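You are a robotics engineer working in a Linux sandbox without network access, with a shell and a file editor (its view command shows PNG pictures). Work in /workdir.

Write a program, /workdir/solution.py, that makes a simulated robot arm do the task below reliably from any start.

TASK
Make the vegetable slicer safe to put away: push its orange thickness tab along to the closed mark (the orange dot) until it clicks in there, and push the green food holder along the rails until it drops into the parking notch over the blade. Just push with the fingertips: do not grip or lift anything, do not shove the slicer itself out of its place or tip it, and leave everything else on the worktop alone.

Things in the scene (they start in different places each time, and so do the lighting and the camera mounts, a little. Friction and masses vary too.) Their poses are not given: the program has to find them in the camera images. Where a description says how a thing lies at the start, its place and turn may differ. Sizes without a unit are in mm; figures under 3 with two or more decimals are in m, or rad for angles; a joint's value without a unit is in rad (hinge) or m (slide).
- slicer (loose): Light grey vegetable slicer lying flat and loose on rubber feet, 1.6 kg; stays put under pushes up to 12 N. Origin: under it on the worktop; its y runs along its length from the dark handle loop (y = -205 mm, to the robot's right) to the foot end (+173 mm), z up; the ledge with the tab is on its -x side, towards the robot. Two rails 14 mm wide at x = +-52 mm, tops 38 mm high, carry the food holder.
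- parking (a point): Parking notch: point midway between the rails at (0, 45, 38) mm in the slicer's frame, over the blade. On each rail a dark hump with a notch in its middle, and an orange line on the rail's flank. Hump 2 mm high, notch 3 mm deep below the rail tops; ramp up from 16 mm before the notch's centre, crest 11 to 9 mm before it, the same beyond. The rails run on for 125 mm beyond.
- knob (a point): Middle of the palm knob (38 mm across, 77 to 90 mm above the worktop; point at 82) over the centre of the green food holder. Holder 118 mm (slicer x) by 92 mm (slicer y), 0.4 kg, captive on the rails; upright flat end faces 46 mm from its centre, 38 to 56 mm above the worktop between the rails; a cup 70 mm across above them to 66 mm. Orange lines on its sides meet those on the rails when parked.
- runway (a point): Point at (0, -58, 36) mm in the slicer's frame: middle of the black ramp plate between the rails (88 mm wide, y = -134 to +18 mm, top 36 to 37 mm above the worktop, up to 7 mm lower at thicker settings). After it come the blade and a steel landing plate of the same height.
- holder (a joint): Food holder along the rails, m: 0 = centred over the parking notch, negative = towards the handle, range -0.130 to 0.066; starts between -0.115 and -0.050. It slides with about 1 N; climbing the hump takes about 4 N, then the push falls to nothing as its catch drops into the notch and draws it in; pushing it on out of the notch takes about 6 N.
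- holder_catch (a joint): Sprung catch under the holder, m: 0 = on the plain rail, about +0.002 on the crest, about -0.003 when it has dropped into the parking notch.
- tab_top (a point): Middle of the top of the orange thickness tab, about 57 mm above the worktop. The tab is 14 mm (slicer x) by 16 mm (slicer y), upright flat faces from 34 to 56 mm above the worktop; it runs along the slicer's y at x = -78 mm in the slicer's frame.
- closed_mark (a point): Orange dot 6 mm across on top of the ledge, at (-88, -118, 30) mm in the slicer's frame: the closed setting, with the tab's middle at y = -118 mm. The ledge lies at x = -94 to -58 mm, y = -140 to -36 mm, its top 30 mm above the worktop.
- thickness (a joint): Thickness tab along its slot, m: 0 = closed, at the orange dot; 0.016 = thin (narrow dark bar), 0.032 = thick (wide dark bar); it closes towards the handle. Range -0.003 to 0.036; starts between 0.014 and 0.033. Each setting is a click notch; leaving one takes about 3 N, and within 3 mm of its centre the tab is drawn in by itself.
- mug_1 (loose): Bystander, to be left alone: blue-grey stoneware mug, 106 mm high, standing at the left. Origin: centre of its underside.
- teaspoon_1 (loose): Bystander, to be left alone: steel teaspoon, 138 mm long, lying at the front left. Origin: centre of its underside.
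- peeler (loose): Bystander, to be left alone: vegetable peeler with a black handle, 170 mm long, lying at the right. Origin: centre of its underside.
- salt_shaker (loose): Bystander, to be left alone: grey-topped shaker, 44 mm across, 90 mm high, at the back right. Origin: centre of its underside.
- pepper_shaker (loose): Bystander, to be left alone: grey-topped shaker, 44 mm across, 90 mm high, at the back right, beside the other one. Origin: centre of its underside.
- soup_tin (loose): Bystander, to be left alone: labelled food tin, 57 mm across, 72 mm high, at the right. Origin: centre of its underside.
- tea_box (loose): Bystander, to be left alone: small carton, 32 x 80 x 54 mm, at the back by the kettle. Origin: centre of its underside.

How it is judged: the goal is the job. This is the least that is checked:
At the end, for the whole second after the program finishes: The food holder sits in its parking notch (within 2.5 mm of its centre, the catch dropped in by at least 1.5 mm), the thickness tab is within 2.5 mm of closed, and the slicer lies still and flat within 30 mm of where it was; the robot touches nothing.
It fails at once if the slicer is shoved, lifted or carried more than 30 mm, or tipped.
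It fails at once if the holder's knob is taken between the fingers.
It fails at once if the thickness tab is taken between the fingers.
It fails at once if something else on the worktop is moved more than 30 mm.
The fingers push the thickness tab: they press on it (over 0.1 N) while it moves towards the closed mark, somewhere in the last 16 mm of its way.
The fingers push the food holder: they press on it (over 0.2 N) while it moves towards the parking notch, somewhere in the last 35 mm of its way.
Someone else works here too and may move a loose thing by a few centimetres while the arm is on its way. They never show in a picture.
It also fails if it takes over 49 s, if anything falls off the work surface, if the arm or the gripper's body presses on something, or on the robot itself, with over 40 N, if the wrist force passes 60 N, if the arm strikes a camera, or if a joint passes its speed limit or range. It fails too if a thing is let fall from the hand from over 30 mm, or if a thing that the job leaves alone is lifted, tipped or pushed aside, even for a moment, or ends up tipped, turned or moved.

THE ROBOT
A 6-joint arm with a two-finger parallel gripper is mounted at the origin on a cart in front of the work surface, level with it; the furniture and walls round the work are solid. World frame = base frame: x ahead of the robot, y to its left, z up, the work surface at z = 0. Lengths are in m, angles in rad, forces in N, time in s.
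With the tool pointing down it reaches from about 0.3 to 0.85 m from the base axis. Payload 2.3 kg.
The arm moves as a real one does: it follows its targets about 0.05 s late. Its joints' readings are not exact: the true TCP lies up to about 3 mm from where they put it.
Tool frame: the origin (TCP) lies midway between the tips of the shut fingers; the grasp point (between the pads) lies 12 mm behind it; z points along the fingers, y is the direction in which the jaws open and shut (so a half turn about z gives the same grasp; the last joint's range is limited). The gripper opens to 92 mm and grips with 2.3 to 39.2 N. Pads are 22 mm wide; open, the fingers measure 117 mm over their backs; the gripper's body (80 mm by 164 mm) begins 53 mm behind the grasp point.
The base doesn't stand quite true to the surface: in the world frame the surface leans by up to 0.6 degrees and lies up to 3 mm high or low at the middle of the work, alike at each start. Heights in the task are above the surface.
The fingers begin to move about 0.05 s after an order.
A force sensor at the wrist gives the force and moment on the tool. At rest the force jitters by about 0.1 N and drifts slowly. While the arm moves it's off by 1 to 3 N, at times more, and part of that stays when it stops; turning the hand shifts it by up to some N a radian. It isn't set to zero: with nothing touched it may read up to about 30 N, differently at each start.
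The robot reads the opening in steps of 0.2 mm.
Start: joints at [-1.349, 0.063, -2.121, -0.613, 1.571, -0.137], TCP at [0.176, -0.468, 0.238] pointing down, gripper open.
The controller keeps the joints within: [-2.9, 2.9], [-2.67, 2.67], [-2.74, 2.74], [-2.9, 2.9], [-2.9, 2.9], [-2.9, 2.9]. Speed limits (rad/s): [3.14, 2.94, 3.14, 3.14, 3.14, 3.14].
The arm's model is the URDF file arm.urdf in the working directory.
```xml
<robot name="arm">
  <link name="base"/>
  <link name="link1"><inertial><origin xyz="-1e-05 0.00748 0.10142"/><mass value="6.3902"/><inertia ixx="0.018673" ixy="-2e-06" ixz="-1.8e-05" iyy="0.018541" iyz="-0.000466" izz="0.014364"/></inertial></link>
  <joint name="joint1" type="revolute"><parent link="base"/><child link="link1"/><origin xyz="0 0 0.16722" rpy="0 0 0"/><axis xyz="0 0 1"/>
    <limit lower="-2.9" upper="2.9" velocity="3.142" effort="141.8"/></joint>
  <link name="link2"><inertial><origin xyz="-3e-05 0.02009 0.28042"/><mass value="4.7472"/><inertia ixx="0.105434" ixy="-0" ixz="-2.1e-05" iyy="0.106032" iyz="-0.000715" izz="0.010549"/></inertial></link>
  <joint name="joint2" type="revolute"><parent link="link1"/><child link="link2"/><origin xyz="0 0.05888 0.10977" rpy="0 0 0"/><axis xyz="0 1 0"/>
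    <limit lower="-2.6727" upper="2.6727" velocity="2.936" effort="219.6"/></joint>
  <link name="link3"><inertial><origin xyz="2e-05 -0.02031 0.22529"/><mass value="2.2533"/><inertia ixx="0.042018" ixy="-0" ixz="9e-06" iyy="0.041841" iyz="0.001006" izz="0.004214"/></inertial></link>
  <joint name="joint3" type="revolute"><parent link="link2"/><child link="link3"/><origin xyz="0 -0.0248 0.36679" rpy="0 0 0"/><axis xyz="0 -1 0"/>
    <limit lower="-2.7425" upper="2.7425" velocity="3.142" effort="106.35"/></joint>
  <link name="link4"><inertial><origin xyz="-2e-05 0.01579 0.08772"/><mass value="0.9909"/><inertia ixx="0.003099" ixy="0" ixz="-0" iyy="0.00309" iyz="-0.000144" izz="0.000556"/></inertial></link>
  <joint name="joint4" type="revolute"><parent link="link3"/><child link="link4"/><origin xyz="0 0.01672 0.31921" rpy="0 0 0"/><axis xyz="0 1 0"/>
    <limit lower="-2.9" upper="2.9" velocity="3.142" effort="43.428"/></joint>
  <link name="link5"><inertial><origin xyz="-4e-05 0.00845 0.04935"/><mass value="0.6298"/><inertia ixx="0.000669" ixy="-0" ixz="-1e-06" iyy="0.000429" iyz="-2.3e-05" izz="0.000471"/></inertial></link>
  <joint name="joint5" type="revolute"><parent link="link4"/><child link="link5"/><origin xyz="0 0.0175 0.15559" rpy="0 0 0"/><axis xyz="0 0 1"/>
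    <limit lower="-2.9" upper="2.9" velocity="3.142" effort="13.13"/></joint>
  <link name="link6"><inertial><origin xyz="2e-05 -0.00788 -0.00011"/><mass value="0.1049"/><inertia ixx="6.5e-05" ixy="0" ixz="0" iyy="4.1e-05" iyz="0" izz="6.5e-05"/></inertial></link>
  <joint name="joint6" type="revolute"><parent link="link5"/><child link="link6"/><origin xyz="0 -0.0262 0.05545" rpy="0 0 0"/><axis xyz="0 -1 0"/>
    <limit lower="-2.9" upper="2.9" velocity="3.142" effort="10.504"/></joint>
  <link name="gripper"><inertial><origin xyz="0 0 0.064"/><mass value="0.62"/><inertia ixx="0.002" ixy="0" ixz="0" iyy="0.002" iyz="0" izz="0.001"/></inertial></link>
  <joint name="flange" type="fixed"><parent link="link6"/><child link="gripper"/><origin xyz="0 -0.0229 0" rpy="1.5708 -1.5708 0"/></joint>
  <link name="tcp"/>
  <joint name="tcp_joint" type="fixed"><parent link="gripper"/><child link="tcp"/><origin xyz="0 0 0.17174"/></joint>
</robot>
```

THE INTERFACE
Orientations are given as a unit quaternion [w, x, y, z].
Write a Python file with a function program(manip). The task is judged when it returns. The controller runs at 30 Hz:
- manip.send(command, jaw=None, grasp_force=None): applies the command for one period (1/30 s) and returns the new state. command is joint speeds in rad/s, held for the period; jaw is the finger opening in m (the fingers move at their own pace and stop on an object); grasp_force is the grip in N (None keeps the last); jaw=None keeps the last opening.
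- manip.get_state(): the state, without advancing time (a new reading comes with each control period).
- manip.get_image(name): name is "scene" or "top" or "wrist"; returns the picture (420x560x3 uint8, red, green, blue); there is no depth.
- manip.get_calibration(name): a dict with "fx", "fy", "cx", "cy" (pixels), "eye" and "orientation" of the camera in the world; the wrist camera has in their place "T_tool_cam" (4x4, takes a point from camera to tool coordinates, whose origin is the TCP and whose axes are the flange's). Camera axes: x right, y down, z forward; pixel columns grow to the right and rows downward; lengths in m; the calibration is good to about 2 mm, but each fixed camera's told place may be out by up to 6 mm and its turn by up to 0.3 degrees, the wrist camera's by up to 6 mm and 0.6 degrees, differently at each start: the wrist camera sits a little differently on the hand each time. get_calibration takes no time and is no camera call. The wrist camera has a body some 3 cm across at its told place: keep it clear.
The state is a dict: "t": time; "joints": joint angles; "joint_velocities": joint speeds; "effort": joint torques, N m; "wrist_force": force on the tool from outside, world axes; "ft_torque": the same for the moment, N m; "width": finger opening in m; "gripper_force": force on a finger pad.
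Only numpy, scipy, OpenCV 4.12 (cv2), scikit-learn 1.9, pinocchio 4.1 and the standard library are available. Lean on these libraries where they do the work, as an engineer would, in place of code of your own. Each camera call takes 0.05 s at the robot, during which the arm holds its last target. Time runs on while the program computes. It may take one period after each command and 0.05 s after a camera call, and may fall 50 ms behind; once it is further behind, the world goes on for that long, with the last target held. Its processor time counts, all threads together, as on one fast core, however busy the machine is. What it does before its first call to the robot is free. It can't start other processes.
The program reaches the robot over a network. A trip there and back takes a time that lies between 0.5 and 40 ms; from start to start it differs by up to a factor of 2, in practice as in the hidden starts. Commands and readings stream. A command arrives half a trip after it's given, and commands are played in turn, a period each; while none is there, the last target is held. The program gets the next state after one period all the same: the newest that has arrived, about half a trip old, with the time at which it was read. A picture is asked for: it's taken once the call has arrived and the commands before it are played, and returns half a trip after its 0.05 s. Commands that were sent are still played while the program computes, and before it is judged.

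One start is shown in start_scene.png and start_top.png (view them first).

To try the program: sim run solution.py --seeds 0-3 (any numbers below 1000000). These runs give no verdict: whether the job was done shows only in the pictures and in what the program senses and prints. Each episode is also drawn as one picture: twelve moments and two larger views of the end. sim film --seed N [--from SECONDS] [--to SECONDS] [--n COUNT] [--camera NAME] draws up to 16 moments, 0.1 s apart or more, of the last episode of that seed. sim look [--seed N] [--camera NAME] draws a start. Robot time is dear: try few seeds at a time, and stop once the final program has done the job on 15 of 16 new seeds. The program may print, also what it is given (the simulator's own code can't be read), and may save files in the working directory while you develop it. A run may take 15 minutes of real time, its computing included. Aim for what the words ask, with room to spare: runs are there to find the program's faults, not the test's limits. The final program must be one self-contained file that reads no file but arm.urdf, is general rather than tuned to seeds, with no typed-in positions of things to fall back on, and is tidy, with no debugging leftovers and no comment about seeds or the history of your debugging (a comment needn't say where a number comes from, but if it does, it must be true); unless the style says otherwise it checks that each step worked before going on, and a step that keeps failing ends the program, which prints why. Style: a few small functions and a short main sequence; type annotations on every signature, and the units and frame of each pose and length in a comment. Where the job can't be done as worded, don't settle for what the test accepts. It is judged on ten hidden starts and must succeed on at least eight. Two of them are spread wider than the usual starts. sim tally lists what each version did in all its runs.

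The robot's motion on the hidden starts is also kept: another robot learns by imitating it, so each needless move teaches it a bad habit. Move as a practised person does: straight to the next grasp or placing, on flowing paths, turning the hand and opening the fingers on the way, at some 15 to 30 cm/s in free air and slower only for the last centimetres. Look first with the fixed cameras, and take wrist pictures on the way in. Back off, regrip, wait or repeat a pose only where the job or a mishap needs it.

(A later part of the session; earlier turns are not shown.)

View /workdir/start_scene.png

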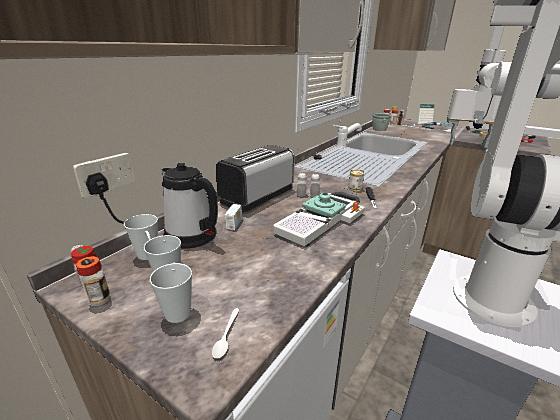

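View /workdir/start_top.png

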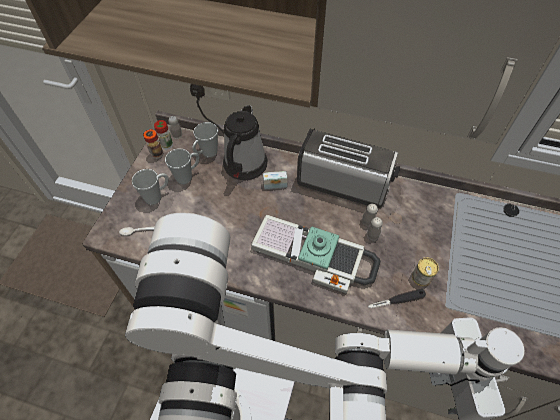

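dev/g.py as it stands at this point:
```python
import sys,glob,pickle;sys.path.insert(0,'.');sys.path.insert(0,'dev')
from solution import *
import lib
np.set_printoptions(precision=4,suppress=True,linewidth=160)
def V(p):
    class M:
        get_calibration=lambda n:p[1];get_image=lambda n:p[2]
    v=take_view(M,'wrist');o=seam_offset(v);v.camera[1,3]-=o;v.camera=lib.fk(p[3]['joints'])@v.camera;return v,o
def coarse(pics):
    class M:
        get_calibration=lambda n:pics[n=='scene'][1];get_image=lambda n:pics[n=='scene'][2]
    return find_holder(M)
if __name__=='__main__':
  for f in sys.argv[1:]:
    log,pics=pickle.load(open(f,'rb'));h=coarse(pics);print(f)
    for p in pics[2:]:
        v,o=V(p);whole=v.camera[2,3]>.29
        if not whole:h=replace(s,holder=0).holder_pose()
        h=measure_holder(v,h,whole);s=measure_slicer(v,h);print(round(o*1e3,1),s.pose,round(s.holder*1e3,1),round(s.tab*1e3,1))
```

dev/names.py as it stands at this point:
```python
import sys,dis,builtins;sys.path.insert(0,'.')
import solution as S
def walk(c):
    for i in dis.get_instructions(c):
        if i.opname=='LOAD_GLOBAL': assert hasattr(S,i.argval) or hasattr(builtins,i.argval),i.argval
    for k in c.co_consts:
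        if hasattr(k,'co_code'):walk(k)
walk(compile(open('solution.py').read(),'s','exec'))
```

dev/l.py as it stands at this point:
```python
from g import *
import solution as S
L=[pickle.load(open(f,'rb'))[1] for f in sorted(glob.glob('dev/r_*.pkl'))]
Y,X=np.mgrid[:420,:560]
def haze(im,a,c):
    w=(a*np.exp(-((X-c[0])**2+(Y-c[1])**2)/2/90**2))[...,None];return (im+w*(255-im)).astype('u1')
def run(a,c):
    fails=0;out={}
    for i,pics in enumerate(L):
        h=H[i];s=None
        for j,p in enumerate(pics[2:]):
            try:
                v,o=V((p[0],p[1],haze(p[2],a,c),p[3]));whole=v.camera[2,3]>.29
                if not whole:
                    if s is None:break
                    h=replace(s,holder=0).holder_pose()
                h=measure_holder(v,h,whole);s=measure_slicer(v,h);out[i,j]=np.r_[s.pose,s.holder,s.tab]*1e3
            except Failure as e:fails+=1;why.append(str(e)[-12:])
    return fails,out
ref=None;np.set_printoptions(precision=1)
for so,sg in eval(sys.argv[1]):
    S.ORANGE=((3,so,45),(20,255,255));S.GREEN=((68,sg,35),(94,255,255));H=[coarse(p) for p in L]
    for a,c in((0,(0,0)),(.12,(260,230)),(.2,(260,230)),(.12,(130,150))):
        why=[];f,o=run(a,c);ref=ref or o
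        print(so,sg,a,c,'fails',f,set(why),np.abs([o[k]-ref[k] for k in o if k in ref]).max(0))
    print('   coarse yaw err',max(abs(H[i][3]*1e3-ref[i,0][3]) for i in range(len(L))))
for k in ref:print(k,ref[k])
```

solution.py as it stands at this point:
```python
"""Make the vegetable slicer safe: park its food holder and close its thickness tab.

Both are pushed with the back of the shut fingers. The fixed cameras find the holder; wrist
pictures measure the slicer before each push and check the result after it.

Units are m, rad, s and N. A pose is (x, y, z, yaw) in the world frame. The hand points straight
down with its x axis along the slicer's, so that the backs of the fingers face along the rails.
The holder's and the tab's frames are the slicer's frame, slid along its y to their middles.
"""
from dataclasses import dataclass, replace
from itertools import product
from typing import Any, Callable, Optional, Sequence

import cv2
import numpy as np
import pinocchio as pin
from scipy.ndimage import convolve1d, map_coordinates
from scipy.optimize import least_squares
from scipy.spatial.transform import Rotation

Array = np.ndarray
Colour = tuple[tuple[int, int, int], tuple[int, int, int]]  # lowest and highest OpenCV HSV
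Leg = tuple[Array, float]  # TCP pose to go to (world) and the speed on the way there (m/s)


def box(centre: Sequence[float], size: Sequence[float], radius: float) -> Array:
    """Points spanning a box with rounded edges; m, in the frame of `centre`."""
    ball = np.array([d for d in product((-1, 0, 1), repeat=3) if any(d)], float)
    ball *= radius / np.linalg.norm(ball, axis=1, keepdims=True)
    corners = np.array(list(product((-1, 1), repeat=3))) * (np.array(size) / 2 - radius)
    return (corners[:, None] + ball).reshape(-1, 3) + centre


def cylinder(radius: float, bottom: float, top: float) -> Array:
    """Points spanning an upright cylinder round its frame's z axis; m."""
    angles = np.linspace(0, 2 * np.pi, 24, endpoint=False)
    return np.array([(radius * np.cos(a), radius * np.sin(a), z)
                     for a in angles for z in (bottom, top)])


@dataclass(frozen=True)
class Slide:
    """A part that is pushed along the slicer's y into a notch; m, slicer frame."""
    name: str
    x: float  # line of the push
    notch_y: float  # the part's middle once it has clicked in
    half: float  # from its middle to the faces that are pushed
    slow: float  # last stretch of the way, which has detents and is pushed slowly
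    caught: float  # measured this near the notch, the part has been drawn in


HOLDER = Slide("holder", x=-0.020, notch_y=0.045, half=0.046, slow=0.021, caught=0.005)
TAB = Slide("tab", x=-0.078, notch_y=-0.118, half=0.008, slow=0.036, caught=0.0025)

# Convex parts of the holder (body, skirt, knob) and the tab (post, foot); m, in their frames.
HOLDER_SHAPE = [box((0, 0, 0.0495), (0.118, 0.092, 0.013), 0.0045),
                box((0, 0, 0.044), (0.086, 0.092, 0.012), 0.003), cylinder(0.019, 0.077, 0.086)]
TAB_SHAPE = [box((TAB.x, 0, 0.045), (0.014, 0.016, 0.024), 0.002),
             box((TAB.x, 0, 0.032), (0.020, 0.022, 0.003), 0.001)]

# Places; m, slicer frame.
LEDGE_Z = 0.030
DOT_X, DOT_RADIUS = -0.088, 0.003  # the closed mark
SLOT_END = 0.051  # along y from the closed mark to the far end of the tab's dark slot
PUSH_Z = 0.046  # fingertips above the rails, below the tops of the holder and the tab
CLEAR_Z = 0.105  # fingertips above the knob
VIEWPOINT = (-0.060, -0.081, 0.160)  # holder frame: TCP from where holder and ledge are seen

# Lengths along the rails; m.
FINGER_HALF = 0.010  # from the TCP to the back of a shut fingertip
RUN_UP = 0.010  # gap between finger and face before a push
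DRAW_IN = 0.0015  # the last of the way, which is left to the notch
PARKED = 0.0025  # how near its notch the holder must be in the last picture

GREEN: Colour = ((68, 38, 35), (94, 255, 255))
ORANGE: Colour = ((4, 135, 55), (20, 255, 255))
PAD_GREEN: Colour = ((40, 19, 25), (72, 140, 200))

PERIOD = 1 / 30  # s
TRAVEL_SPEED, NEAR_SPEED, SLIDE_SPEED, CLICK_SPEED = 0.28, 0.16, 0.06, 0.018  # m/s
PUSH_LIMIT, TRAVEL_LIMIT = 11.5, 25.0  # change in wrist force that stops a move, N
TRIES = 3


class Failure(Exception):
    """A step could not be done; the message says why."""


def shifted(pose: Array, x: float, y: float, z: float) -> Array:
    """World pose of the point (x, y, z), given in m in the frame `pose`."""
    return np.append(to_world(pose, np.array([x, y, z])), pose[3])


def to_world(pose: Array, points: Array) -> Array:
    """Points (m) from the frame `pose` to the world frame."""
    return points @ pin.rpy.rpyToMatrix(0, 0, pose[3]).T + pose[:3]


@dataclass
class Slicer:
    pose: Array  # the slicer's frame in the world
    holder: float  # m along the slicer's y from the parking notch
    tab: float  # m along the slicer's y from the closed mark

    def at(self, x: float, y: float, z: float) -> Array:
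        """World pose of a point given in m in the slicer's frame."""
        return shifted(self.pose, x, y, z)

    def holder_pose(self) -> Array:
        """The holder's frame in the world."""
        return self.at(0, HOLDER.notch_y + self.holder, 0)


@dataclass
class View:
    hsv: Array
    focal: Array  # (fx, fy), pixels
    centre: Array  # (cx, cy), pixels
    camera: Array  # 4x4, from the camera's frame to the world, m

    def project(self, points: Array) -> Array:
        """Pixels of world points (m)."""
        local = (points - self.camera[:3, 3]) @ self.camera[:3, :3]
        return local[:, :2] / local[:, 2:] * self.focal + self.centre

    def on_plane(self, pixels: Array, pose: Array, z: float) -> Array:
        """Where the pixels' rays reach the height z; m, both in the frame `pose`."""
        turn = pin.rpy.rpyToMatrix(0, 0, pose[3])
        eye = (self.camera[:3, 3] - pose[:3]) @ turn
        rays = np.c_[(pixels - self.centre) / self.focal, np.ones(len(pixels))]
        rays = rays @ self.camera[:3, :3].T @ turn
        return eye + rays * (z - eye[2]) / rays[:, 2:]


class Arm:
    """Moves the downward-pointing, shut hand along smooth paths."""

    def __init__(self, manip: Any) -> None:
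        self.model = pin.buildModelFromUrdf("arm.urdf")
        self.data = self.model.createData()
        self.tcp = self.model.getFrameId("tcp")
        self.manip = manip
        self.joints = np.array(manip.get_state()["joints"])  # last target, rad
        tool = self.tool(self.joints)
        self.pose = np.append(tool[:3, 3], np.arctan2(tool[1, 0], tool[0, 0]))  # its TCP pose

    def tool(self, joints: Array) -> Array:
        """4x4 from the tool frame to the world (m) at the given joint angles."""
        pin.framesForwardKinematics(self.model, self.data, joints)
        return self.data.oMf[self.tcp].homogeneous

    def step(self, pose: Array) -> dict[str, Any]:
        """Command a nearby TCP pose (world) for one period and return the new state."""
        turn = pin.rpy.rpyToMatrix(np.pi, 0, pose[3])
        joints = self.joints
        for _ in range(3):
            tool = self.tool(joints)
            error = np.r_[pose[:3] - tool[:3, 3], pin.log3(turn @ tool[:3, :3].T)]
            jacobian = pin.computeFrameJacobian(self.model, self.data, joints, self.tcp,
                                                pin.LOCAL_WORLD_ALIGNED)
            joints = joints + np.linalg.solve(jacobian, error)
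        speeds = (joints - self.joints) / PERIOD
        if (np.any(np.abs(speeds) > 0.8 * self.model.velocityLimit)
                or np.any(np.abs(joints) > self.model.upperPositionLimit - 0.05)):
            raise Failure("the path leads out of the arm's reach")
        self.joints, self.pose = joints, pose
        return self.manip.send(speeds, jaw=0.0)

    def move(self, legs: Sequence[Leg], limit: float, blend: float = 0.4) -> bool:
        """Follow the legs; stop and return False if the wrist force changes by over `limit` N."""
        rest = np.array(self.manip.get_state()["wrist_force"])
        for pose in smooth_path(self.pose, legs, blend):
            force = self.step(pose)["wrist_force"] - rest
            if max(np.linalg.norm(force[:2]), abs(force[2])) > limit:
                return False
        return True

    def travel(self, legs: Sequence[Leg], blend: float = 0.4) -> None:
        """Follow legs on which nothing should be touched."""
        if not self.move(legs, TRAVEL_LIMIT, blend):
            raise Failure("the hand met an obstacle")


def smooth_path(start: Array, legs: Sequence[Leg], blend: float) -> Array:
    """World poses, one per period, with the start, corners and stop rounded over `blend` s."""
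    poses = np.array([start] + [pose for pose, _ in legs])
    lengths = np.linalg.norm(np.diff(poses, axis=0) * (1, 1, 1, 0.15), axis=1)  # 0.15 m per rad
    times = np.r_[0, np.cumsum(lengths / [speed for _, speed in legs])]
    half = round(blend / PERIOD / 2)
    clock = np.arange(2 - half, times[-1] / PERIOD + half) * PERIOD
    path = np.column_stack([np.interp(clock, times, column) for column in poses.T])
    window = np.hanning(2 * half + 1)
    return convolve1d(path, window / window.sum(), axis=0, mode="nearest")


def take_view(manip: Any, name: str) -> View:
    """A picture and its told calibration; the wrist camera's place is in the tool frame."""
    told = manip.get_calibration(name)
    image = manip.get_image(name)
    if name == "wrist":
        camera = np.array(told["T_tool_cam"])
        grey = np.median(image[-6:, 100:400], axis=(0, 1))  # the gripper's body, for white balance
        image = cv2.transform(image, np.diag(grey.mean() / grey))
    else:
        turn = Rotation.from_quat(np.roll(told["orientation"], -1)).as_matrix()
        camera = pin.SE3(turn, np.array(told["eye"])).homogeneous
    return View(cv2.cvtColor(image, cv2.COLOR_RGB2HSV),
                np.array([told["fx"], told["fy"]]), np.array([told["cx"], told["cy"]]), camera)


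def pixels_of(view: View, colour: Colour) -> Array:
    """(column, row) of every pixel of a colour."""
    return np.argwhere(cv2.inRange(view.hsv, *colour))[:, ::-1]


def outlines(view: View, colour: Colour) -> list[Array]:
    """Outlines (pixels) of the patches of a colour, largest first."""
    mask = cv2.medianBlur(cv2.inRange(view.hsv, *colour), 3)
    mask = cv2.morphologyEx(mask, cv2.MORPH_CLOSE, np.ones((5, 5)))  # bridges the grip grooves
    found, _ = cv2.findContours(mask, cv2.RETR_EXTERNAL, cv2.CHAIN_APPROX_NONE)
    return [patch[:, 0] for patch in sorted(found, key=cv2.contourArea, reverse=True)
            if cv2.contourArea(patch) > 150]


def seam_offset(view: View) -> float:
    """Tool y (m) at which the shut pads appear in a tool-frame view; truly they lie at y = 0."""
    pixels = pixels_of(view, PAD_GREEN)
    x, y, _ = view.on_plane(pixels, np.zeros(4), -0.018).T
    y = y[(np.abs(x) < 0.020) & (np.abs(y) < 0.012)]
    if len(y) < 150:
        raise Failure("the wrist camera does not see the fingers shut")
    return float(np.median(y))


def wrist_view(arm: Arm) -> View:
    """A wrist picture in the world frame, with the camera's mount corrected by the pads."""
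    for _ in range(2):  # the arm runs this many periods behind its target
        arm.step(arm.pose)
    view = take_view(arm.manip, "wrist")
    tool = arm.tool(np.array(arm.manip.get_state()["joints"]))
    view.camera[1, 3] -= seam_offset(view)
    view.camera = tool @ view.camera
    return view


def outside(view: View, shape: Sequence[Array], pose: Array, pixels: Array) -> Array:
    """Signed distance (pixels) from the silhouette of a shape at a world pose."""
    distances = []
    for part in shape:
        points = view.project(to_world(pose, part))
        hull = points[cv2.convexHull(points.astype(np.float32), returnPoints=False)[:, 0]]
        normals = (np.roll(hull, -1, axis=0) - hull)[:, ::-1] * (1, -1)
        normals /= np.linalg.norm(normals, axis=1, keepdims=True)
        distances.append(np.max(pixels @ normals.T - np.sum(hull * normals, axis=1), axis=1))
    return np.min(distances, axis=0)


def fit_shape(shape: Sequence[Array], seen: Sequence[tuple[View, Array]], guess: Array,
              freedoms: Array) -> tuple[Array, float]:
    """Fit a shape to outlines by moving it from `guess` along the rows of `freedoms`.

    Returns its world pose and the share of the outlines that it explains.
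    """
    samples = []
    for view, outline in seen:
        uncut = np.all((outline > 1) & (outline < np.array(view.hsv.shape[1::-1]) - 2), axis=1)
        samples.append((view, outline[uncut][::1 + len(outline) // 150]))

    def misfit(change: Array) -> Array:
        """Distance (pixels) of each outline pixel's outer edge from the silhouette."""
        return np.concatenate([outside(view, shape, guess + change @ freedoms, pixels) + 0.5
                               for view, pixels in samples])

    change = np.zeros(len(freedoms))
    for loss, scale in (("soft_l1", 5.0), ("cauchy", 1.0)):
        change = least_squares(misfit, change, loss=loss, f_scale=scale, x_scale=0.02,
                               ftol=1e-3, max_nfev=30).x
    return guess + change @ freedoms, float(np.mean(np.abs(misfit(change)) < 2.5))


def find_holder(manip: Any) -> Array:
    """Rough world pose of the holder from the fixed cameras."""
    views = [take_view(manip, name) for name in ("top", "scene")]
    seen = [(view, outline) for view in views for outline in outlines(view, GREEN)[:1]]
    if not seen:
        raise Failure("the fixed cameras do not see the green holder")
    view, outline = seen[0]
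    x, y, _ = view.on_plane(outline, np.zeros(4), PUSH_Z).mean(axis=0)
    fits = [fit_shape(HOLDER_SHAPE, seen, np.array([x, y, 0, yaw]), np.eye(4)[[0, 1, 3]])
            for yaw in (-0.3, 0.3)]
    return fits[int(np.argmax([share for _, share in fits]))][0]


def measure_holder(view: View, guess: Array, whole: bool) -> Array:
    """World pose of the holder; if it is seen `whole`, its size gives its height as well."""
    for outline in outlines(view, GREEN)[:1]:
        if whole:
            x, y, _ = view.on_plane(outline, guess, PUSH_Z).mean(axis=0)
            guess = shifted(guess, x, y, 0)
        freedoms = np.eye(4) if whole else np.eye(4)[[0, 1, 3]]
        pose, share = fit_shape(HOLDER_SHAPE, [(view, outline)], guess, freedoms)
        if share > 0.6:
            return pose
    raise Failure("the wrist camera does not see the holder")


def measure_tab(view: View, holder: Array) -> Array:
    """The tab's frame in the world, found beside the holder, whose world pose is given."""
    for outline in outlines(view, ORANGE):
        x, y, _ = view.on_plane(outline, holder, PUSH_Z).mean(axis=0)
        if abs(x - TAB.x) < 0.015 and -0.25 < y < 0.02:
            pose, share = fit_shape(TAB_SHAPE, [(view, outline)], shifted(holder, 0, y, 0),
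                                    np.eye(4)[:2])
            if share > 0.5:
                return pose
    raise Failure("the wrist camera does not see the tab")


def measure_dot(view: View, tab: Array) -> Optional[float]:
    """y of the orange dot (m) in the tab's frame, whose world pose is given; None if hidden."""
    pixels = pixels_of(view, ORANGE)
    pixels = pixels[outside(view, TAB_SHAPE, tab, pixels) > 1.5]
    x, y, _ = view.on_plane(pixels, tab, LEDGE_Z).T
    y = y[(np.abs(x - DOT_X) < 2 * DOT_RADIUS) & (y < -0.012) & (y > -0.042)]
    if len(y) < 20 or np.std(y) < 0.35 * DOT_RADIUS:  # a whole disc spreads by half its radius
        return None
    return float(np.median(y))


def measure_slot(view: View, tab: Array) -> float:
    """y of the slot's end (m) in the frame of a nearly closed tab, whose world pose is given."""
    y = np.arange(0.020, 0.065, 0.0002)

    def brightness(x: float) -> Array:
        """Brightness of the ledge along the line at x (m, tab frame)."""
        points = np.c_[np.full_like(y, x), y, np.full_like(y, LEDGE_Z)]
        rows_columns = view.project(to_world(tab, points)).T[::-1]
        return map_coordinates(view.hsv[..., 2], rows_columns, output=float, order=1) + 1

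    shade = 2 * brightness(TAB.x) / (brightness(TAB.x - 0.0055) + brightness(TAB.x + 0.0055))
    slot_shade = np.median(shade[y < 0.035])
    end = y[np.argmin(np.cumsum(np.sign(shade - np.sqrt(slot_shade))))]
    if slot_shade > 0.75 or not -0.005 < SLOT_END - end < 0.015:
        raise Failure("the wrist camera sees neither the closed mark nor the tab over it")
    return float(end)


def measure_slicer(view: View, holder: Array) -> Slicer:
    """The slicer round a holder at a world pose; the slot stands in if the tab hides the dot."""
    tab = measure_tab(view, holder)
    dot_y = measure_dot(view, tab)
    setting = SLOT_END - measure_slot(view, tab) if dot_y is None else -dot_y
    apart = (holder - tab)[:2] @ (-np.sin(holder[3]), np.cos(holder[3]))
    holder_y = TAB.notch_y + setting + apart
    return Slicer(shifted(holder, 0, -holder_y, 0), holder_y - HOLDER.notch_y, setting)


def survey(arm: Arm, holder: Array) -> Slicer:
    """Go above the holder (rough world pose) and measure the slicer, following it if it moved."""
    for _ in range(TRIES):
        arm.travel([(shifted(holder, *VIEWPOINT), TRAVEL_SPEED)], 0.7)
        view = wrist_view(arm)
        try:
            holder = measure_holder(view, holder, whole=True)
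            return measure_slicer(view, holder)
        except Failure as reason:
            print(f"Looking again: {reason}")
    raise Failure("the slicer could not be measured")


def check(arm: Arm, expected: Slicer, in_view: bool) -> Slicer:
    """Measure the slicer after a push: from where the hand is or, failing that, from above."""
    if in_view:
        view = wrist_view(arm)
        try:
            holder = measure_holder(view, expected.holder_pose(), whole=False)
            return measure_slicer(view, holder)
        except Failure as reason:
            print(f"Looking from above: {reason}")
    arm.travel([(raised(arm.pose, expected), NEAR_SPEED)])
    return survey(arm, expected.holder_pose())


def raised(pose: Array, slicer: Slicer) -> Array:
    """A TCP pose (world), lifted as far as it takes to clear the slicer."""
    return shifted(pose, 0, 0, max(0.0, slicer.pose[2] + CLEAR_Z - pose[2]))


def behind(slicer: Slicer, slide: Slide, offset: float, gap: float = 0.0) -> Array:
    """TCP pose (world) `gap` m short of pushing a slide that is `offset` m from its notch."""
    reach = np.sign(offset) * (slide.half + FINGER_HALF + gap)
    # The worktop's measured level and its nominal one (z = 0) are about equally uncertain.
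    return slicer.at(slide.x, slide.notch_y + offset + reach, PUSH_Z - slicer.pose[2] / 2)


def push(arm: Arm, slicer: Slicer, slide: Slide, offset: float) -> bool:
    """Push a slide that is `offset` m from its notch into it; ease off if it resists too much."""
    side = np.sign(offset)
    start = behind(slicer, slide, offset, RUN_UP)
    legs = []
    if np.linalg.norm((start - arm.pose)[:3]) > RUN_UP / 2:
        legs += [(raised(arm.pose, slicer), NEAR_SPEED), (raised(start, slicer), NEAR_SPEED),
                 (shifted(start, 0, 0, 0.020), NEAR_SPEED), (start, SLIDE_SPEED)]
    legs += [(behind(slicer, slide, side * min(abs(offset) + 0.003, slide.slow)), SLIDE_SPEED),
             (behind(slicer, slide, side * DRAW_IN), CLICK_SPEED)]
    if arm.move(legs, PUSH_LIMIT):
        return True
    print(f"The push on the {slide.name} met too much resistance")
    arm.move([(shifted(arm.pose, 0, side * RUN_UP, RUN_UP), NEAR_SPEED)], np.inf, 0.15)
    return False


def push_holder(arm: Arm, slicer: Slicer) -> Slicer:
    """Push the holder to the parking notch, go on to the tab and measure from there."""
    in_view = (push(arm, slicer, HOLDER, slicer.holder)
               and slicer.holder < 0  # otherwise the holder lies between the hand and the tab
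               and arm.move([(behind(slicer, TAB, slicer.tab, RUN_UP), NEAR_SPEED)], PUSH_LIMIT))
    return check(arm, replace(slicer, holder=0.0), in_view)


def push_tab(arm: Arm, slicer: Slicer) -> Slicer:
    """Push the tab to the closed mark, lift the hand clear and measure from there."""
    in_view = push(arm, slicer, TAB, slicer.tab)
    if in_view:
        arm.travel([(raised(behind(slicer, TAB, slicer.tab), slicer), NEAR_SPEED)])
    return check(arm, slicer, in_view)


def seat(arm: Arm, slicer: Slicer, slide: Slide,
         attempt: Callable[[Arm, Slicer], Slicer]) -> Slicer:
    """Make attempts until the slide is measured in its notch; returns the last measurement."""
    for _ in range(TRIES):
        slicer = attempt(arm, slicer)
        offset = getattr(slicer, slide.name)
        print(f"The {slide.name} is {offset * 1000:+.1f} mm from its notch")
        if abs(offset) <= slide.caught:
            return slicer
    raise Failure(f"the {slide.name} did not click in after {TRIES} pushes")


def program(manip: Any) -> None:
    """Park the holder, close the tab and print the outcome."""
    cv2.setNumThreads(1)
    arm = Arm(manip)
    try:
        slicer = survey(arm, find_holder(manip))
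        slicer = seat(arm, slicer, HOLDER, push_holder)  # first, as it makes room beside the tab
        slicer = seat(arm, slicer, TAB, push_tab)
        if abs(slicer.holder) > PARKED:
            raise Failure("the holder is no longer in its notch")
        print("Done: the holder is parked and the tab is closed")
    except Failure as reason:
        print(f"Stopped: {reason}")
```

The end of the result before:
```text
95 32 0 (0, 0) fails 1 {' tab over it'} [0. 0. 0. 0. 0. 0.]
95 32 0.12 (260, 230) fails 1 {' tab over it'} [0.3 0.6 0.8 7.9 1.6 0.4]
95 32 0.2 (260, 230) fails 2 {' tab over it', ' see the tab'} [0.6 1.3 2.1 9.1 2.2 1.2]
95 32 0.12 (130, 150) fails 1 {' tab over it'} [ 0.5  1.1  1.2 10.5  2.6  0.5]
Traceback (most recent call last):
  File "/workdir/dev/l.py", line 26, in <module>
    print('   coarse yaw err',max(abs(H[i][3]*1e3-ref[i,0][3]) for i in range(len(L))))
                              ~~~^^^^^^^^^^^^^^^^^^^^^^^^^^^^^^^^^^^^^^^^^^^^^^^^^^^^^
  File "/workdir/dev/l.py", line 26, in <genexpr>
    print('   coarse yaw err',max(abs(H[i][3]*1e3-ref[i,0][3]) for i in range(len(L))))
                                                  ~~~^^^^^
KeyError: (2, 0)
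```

```bash
cd /workdir; cat > dev/m.py <<'E'
from g import *
import solution as S
S.ORANGE=((3,90,45),(20,255,255));S.GREEN=((68,32,35),(94,255,255));o=[]
for f in sorted(glob.glob('dev/r_*.pkl')):
    pics=pickle.load(open(f,'rb'))[1];v,_=V(pics[2]);h=measure_holder(v,coarse(pics),True);t=measure_tab(v,h)
    px=pixels_of(v,S.ORANGE);d=outside(v,TAB_SHAPE,t,px);x,y,_=v.on_plane(px[d>1.5],t,.03).T;y=y[(abs(x-DOT_X)<.006)&(y<-.012)&(y>-.042)]
    G=np.mgrid[:420,:560][::-1].reshape(2,-1).T;a=v.hsv.reshape(-1,3)
    print(f,len(y),round(np.std(y)/.003,2) if len(y) else 0,'tabS',np.percentile(a[outside(v,TAB_SHAPE,t,G)<-1.5,1],[10,50]),'grS',np.percentile(a[outside(v,HOLDER_SHAPE,h,G)<-1.5,1],[5,50]),'bgS',np.percentile(a[(a[:,0]>2)&(a[:,0]<21),1],[50,95]))
E
python3 dev/m.py; sed -i 's/for i in range(len(L))))/for i in range(len(L)) if (i,0) in ref))/' dev/l.py; python3 dev/l.py "[(95,32),(80,26),(70,21),(110,38)]"
```

```text
dev/r_15182.pkl 42 0.52 tabS [146.5 192. ] grS [45. 48.] bgS [31. 49.]
dev/r_20795.pkl 39 0.52 tabS [166. 197.] grS [43. 58.] bgS [27. 42.]
dev/r_24430.pkl 4 0.14 tabS [164. 196.] grS [38. 54.] bgS [30. 42.]
dev/r_29459.pkl 41 0.54 tabS [118. 142.] grS [49. 55.] bgS [27. 44.]
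dev/r_30683.pkl 41 0.52 tabS [175.6 200. ] grS [48. 57.] bgS [30. 62.]
dev/r_3387.pkl 38 0.5 tabS [156. 174.] grS [56. 60.] bgS [29. 48.]
dev/r_48039.pkl 40 0.52 tabS [168. 189.] grS [54. 59.] bgS [27. 43.]
dev/r_7882.pkl 38 0.47 tabS [177. 200.] grS [54. 58.] bgS [28. 45.]
dev/r_86442.pkl 43 0.55 tabS [172.8 203. ] grS [49. 55.] bgS [33. 57.]
dev/r_87028.pkl 36 0.48 tabS [137.3 164. ] grS [48. 56.] bgS [28. 53.]
dev/r_87697.pkl 42 0.51 tabS [159. 198.] grS [50. 57.] bgS [28. 39.]
dev/r_95655.pkl 40 0.53 tabS [169. 199.] grS [53. 58.] bgS [26. 45.]
dev/r_97475.pkl 36 0.48 tabS [ 92. 117.] grS [50. 57.] bgS [28. 47.]
95 32 0 (0, 0) fails 1 {' tab over it'} [0. 0. 0. 0. 0. 0.]
95 32 0.12 (260, 230) fails 1 {' tab over it'} [0.3 0.6 0.8 7.9 1.6 0.4]
95 32 0.2 (260, 230) fails 2 {' tab over it', ' see the tab'} [0.6 1.3 2.1 9.1 2.2 1.2]
95 32 0.12 (130, 150) fails 1 {' tab over it'} [ 0.5  1.1  1.2 10.5  2.6  0.5]
   coarse yaw err 12.399931495921123
80 26 0 (0, 0) fails 1 {' tab over it'} [ 0.5  0.7  1.2 11.   2.   0.4]
80 26 0.12 (260, 230) fails 1 {' tab over it'} [ 0.4  2.   1.1 24.   1.6  0.2]
80 26 0.2 (260, 230) fails 1 {' tab over it'} [ 0.4  2.4  1.  23.3  1.8  0.8]
80 26 0.12 (130, 150) fails 1 {' tab over it'} [ 0.3  2.5  0.7 30.1  2.4  0.4]
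   coarse yaw err 13.15203675041705
70 21 0 (0, 0) fails 1 {' tab over it'} [ 1.1  2.7  2.1 33.2  6.4  0.6]
70 21 0.12 (260, 230) fails 1 {' tab over it'} [ 0.9  1.7  2.  23.6  4.5  0.6]
70 21 0.2 (260, 230) fails 1 {' tab over it'} [ 0.8  2.3  1.8 25.9  5.3  0.4]
70 21 0.12 (130, 150) fails 1 {' tab over it'} [ 0.8  3.2  1.9 40.3  1.7  0.6]
   coarse yaw err 14.40250463697464
110 38 0 (0, 0) fails 1 {' tab over it'} [0.3 0.6 1.3 3.6 1.7 0.5]
110 38 0.12 (260, 230) fails 2 {' tab over it', ' see the tab'} [0.5 0.9 2.  6.5 2.5 1.2]
110 38 0.2 (260, 230) fails 5 {' tab over it', ' see the tab'} [0.8 1.5 2.8 8.9 3.4 0.8]
110 38 0.12 (130, 150) fails 1 {' tab over it'} [ 1.2  1.8  2.7 19.5  4.3  0.6]
   coarse yaw err 17.052039329142303
(0, 0) [537.2  83.7  -2.5  11.1 -76.1  28.2]
(0, 1) [536.8  82.6  -2.5   6.7   1.8  28.7]
(0, 2) [536.3  82.6  -2.5   5.3  -0.3   0.4]
(1, 0) [ 600.3  -67.5   -4.  -218.9 -111.8   21.3]
(1, 1) [ 599.7  -68.9   -4.  -227.     1.4   21.9]
(1, 2) [ 599.6  -68.5   -4.  -222.5   -0.3    0.4]
(2, 1) [ 479.4    9.4    3.1  314.4 -108.8   22.4]
(2, 2) [480.3   9.2   3.1 314.6  -0.   22.7]
(2, 3) [479.4   9.6   3.1 315.2  -1.3   0.6]
(3, 0) [ 550.1  -12.2    0.6 -480.2  -51.4   25.7]
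(4, 0) [518.1  19.4   3.9 -66.7 -50.5  26.1]
(4, 1) [518.4  18.6   3.9 -68.    1.2  26.6]
(4, 2) [517.8  19.    3.9 -67.6  -0.1   0.4]
(5, 0) [490.8 132.9  -4.  504.9 -92.5  15.9]
(5, 1) [492.  133.1  -4.  499.2  -0.   16.2]
(5, 2) [491.3 132.8  -4.  500.2  -1.1   0.6]
(6, 0) [557.1 173.    1.8 124.  -94.8  22.1]
(6, 1) [557.1 172.3   1.  123.6 -17.2  22.3]
(6, 2) [557.3 172.5   1.1 122.7  -0.4  22.1]
(6, 3) [557.3 172.6   1.1 120.1  -0.6   0.4]
(7, 0) [488.1   3.3  -1.5 201.9 -93.5  26.7]
(7, 1) [489.1   2.7  -1.5 198.5  -0.3  27.2]
(7, 2) [488.2   2.8  -1.5 200.2  -1.1   1. ]
(8, 0) [538.4 156.4   0.8   3.2 -95.   32. ]
(8, 1) [539.9 156.7   0.8   6.7   1.   32.8]
(8, 2) [538.7 156.6   0.8   4.7  -0.9   0.2]
(9, 0) [489.8 -10.9   1.1 188.3 -54.7  16. ]
(9, 1) [489.2 -10.9   1.1 187.6  -0.2  16.7]
(9, 2) [489.2 -10.2   1.1 190.5  -1.4   0.4]
(9, 3) [489.7 -11.2   1.3 190.9  -0.1   0. ]
(10, 0) [496.9 103.8   0.4 262.  -58.3  21.7]
(10, 1) [497.3 104.6   0.4 260.1   0.7  22. ]
(10, 2) [496.3 104.    0.4 257.6  -0.9   0.4]
(11, 0) [537.1 -71.7   3.5 -40.  -62.3  32.3]
(11, 1) [536.9 -69.9   3.  -42.  -18.2  31.9]
(11, 2) [536.8 -70.2   2.3 -43.7  -0.5  31.9]
(11, 3) [536.9 -70.3   2.3 -43.7  -1.    0.4]
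(12, 0) [534.6  55.5   3.1 -35.1 -52.7  16. ]
```

```bash
cd /workdir; sed -i 's/((4, 135, 55), (20/((3, 80, 45), (20/; s/((68, 38, 35), (94/((68, 33, 35), (93/' solution.py; python3 dev/names.py && sim run solution.py --seeds 106 | tee dev/o.txt && grep -q Done dev/o.txt && sim run solution.py --seeds 200-207
```

```text
seed 106: ran (10.67 s)
  peaks (forces smoothed over 0.04 s; joint_speed as a share of its limit): {'wrist_N': 8.93, 'joint_speed': 0.24}
  printed:
    The holder is +0.2 mm from its notch
    The tab is +0.6 mm from its notch
    Done: the holder is parked and the tab is closed
seed 106 drawn, picture: /workdir/pics/film_31_106.png
1 run
seed 200: ran (11.25 s)
  peaks (forces smoothed over 0.04 s; joint_speed as a share of its limit): {'wrist_N': 10.5, 'joint_speed': 0.2}
  printed:
    The holder is +0.7 mm from its notch
    The tab is +0.6 mm from its notch
    Done: the holder is parked and the tab is closed
seed 201: ran (11.23 s)
  peaks (forces smoothed over 0.04 s; joint_speed as a share of its limit): {'wrist_N': 7.87, 'joint_speed': 0.27}
  printed:
    The holder is +0.8 mm from its notch
    The tab is +0.4 mm from its notch
    Done: the holder is parked and the tab is closed
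seed 202: ran (11.37 s)
  peaks (forces smoothed over 0.04 s; joint_speed as a share of its limit): {'wrist_N': 7.97, 'joint_speed': 0.21}
  printed:
    The holder is +0.2 mm from its notch
    The tab is +0.6 mm from its notch
    Done: the holder is parked and the tab is closed
seed 203: ran (12.01 s)
  peaks (forces smoothed over 0.04 s; joint_speed as a share of its limit): {'wrist_N': 10.07, 'joint_speed': 0.2}
  printed:
    The holder is -0.3 mm from its notch
    The tab is +1.0 mm from its notch
    Done: the holder is parked and the tab is closed
seed 204: ran (11.79 s)
  peaks (forces smoothed over 0.04 s; joint_speed as a share of its limit): {'wrist_N': 9.26, 'joint_speed': 0.25}
  printed:
    The holder is +1.6 mm from its notch
    The tab is +0.6 mm from its notch
    Done: the holder is parked and the tab is closed
seed 205: ran (10.7 s)
  peaks (forces smoothed over 0.04 s; joint_speed as a share of its limit): {'wrist_N': 7.68, 'joint_speed': 0.23}
  printed:
    The holder is -0.0 mm from its notch
    The tab is +0.8 mm from its notch
    Done: the holder is parked and the tab is closed
seed 206: ran (10.44 s)
  peaks (forces smoothed over 0.04 s; joint_speed as a share of its limit): {'wrist_N': 9.08, 'joint_speed': 0.23}
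  printed:
    The holder is +0.8 mm from its notch
    The tab is +0.4 mm from its notch
    Done: the holder is parked and the tab is closed
seed 207: ran (10.98 s)
  peaks (forces smoothed over 0.04 s; joint_speed as a share of its limit): {'wrist_N': 7.87, 'joint_speed': 0.23}
  printed:
    The holder is -0.3 mm from its notch
    The tab is +0.8 mm from its notch
    Done: the holder is parked and the tab is closed
seed 200 drawn, picture: /workdir/pics/film_39_200.png
seed 201 drawn, picture: /workdir/pics/film_39_201.png
seed 202 drawn, picture: /workdir/pics/film_39_202.png
seed 203 drawn, picture: /workdir/pics/film_39_203.png
seed 204 drawn, picture: /workdir/pics/film_39_204.png
seed 205 drawn, picture: /workdir/pics/film_39_205.png
seed 206 drawn, picture: /workdir/pics/film_39_206.png
seed 207 drawn, picture: /workdir/pics/film_39_207.png
8 run
```

```bash
cd /workdir; sim run solution.py --seeds 208-215 | grep -v drawn; sim tally; python3 -c "
import cv2,glob,numpy as np
e=[cv2.resize(cv2.imread(glob.glob(f'pics/film_*_{s}.png')[0])[675:,:600],(480,360),interpolation=cv2.INTER_AREA) for s in range(200,216)]
cv2.imwrite('pics/m.png',np.vstack([np.hstack(e[k:k+4]) for k in range(0,16,4)]))"
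```

View /workdir/pics/m.png

View /workdir/pics/film_39_200.png

```text
seed 208: ran (11.84 s)
  peaks (forces smoothed over 0.04 s; joint_speed as a share of its limit): {'wrist_N': 10.39, 'joint_speed': 0.24}
  printed:
    The holder is +0.7 mm from its notch
    The tab is +0.2 mm from its notch
    Done: the holder is parked and the tab is closed
seed 209: ran (12.08 s)
  peaks (forces smoothed over 0.04 s; joint_speed as a share of its limit): {'wrist_N': 8.12, 'joint_speed': 0.2}
  printed:
    The holder is +0.4 mm from its notch
    The tab is +0.0 mm from its notch
    Done: the holder is parked and the tab is closed
seed 210: ran (11.61 s)
  peaks (forces smoothed over 0.04 s; joint_speed as a share of its limit): {'wrist_N': 8.11, 'joint_speed': 0.26}
  printed:
    The holder is -0.4 mm from its notch
    The tab is +1.0 mm from its notch
    Done: the holder is parked and the tab is closed
seed 211: ran (11.77 s)
  peaks (forces smoothed over 0.04 s; joint_speed as a share of its limit): {'wrist_N': 7.63, 'joint_speed': 0.27}
  printed:
    The holder is +0.0 mm from its notch
    The tab is +0.8 mm from its notch
    Done: the holder is parked and the tab is closed
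seed 212: ran (11.35 s)
  peaks (forces smoothed over 0.04 s; joint_speed as a share of its limit): {'wrist_N': 7.92, 'joint_speed': 0.28}
  printed:
    The holder is +0.6 mm from its notch
    The tab is +0.8 mm from its notch
    Done: the holder is parked and the tab is closed
seed 213: ran (12.4 s)
  peaks (forces smoothed over 0.04 s; joint_speed as a share of its limit): {'wrist_N': 9.36, 'joint_speed': 0.24}
  printed:
    The holder is +0.4 mm from its notch
    The tab is +0.6 mm from its notch
    Done: the holder is parked and the tab is closed
seed 214: ran (11.97 s)
  peaks (forces smoothed over 0.04 s; joint_speed as a share of its limit): {'wrist_N': 7.5, 'joint_speed': 0.23}
  printed:
    The holder is +0.9 mm from its notch
    The tab is -0.2 mm from its notch
    Done: the holder is parked and the tab is closed
seed 215: ran (10.89 s)
  peaks (forces smoothed over 0.04 s; joint_speed as a share of its limit): {'wrist_N': 7.42, 'joint_speed': 0.24}
  printed:
    The holder is +0.5 mm from its notch
    The tab is +0.6 mm from its notch
    Done: the holder is parked and the tab is closed
8 run
version 1, dev/p0.py: 1 runs, on seeds 0; peak wrist force 0 N, highest fall 0 mm, largest shift of a thing to be left alone 0 mm
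version 2, dev/p1.py: 2 runs, on seeds 0-1; peak wrist force 1 N, highest fall 0 mm, largest shift of a thing to be left alone 0 mm
version 3, dev/t.py: 3 runs, on seeds 0-2; peak wrist force 0 N, highest fall 0 mm, largest shift of a thing to be left alone 0 mm
version 4, dev/t.py: 2 runs, on seeds 0-1; peak wrist force 12 N, highest fall 0 mm, largest shift of a thing to be left alone 2 mm
version 5, dev/t.py: 3 runs, on seeds 2-4; peak wrist force 1 N, highest fall 0 mm, largest shift of a thing to be left alone 0 mm
version 6, dev/t.py: 1 runs, on seeds 4; peak wrist force 8 N, highest fall 0 mm, largest shift of a thing to be left alone 0 mm
version 7, dev/t.py: 6 runs, on seeds 5-10; peak wrist force 10 N, highest fall 0 mm, largest shift of a thing to be left alone 1 mm
version 8, dev/t2.py: 2 runs, on seeds 2-3; peak wrist force 10 N, highest fall 0 mm, largest shift of a thing to be left alone 0 mm
version 9, solution.py: 8 runs, on seeds 100-107; peak wrist force 11 N, highest fall 0 mm, largest shift of a thing to be left alone 1 mm
version 10, dev/t2.py: 2 runs, on seeds 100,106; peak wrist force 1 N, highest fall 0 mm, largest shift of a thing to be left alone 0 mm
version 11, solution.py as it stands: 17 runs, on seeds 106,200-215; peak wrist force 10 N, highest fall 0 mm, largest shift of a thing to be left alone 0 mm
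```

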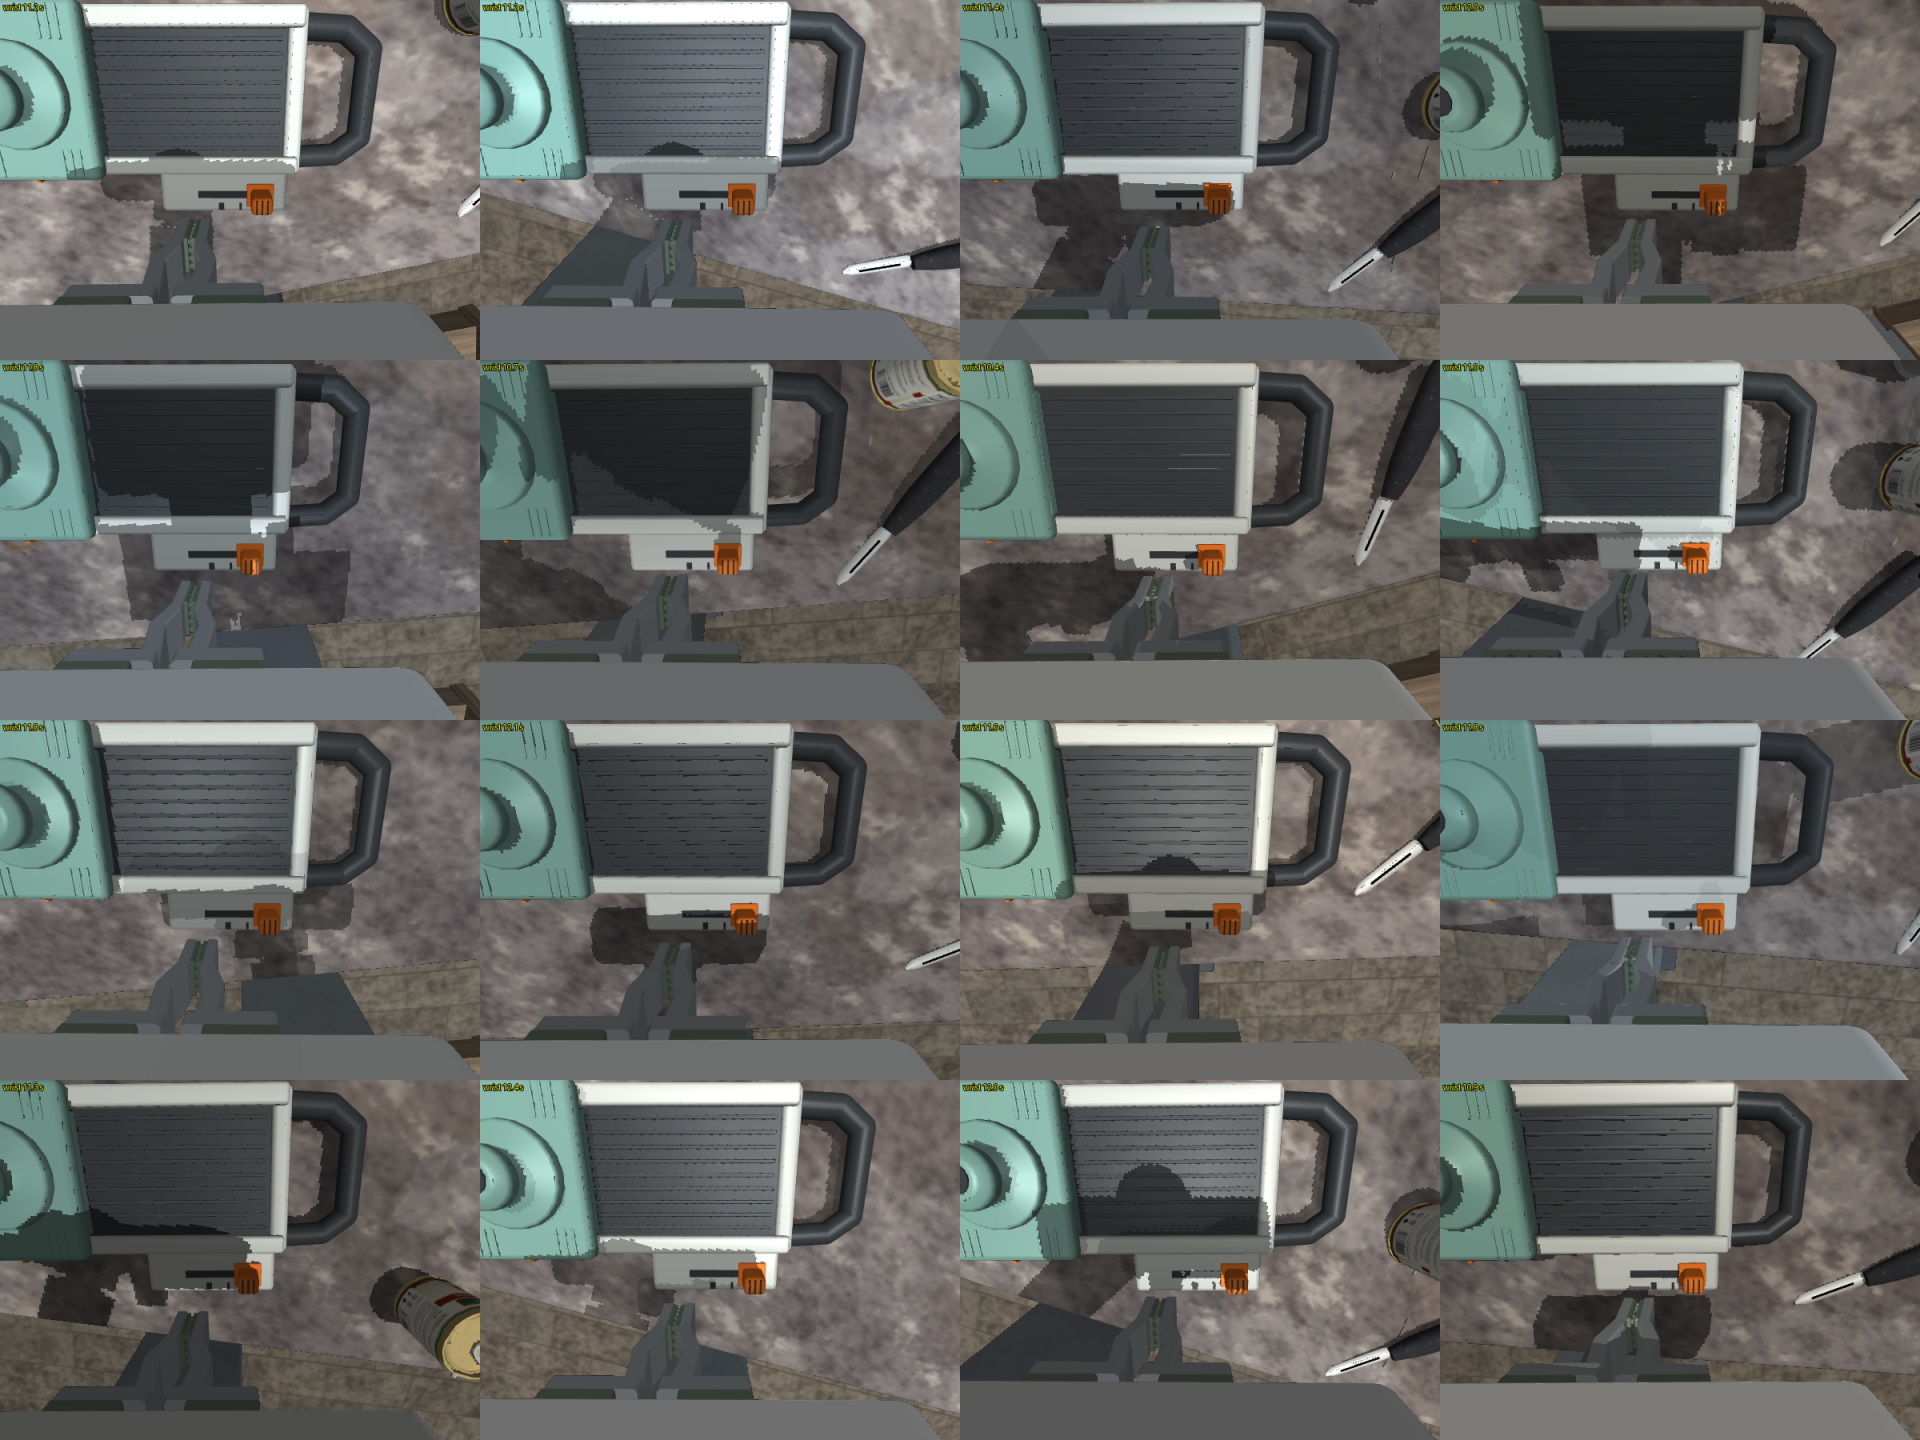

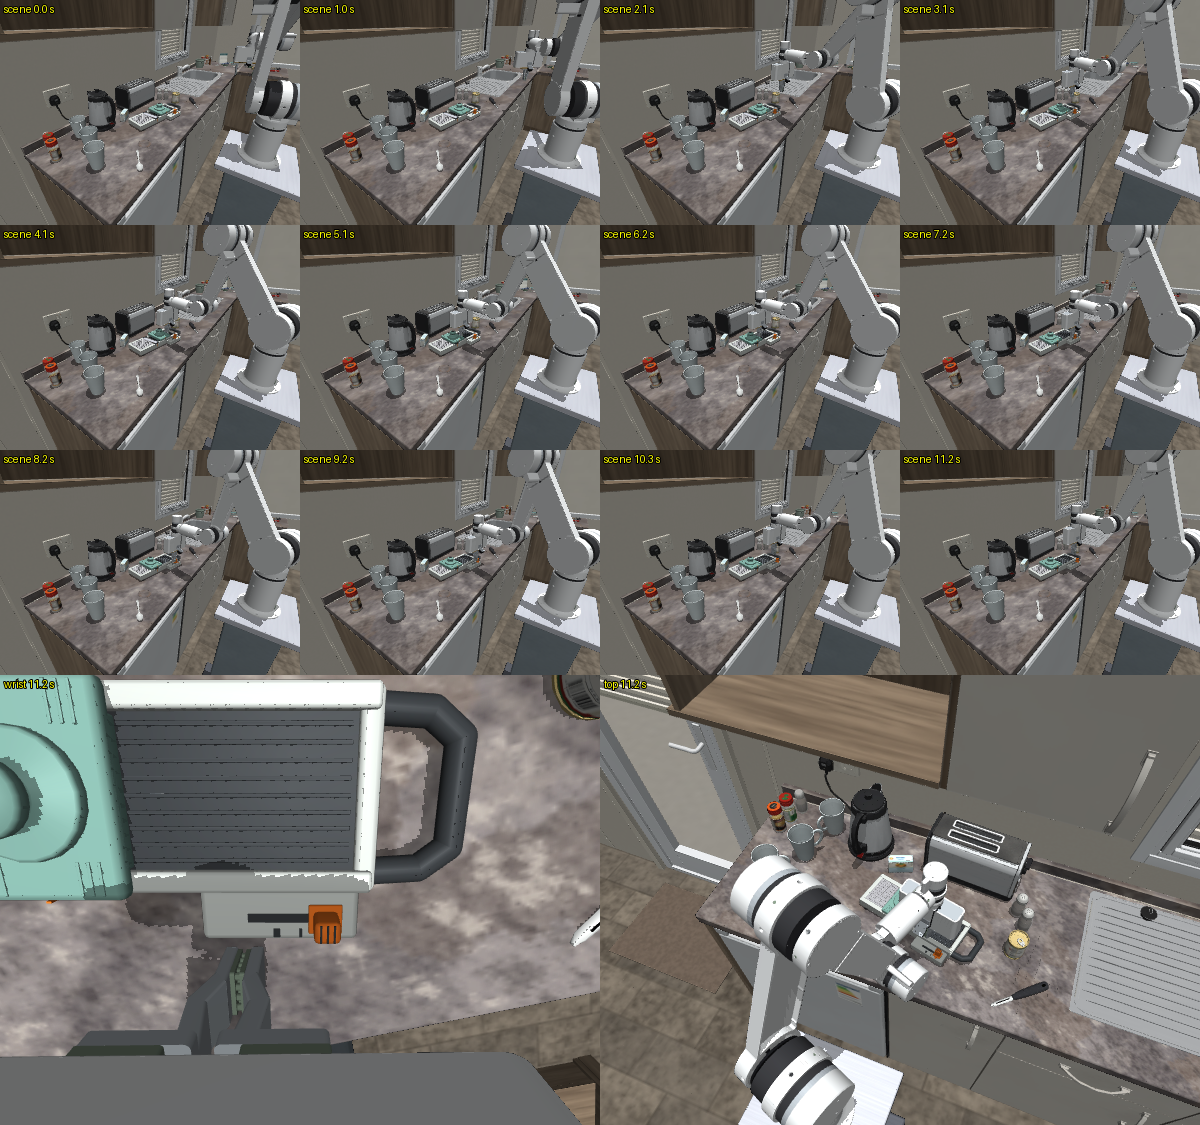

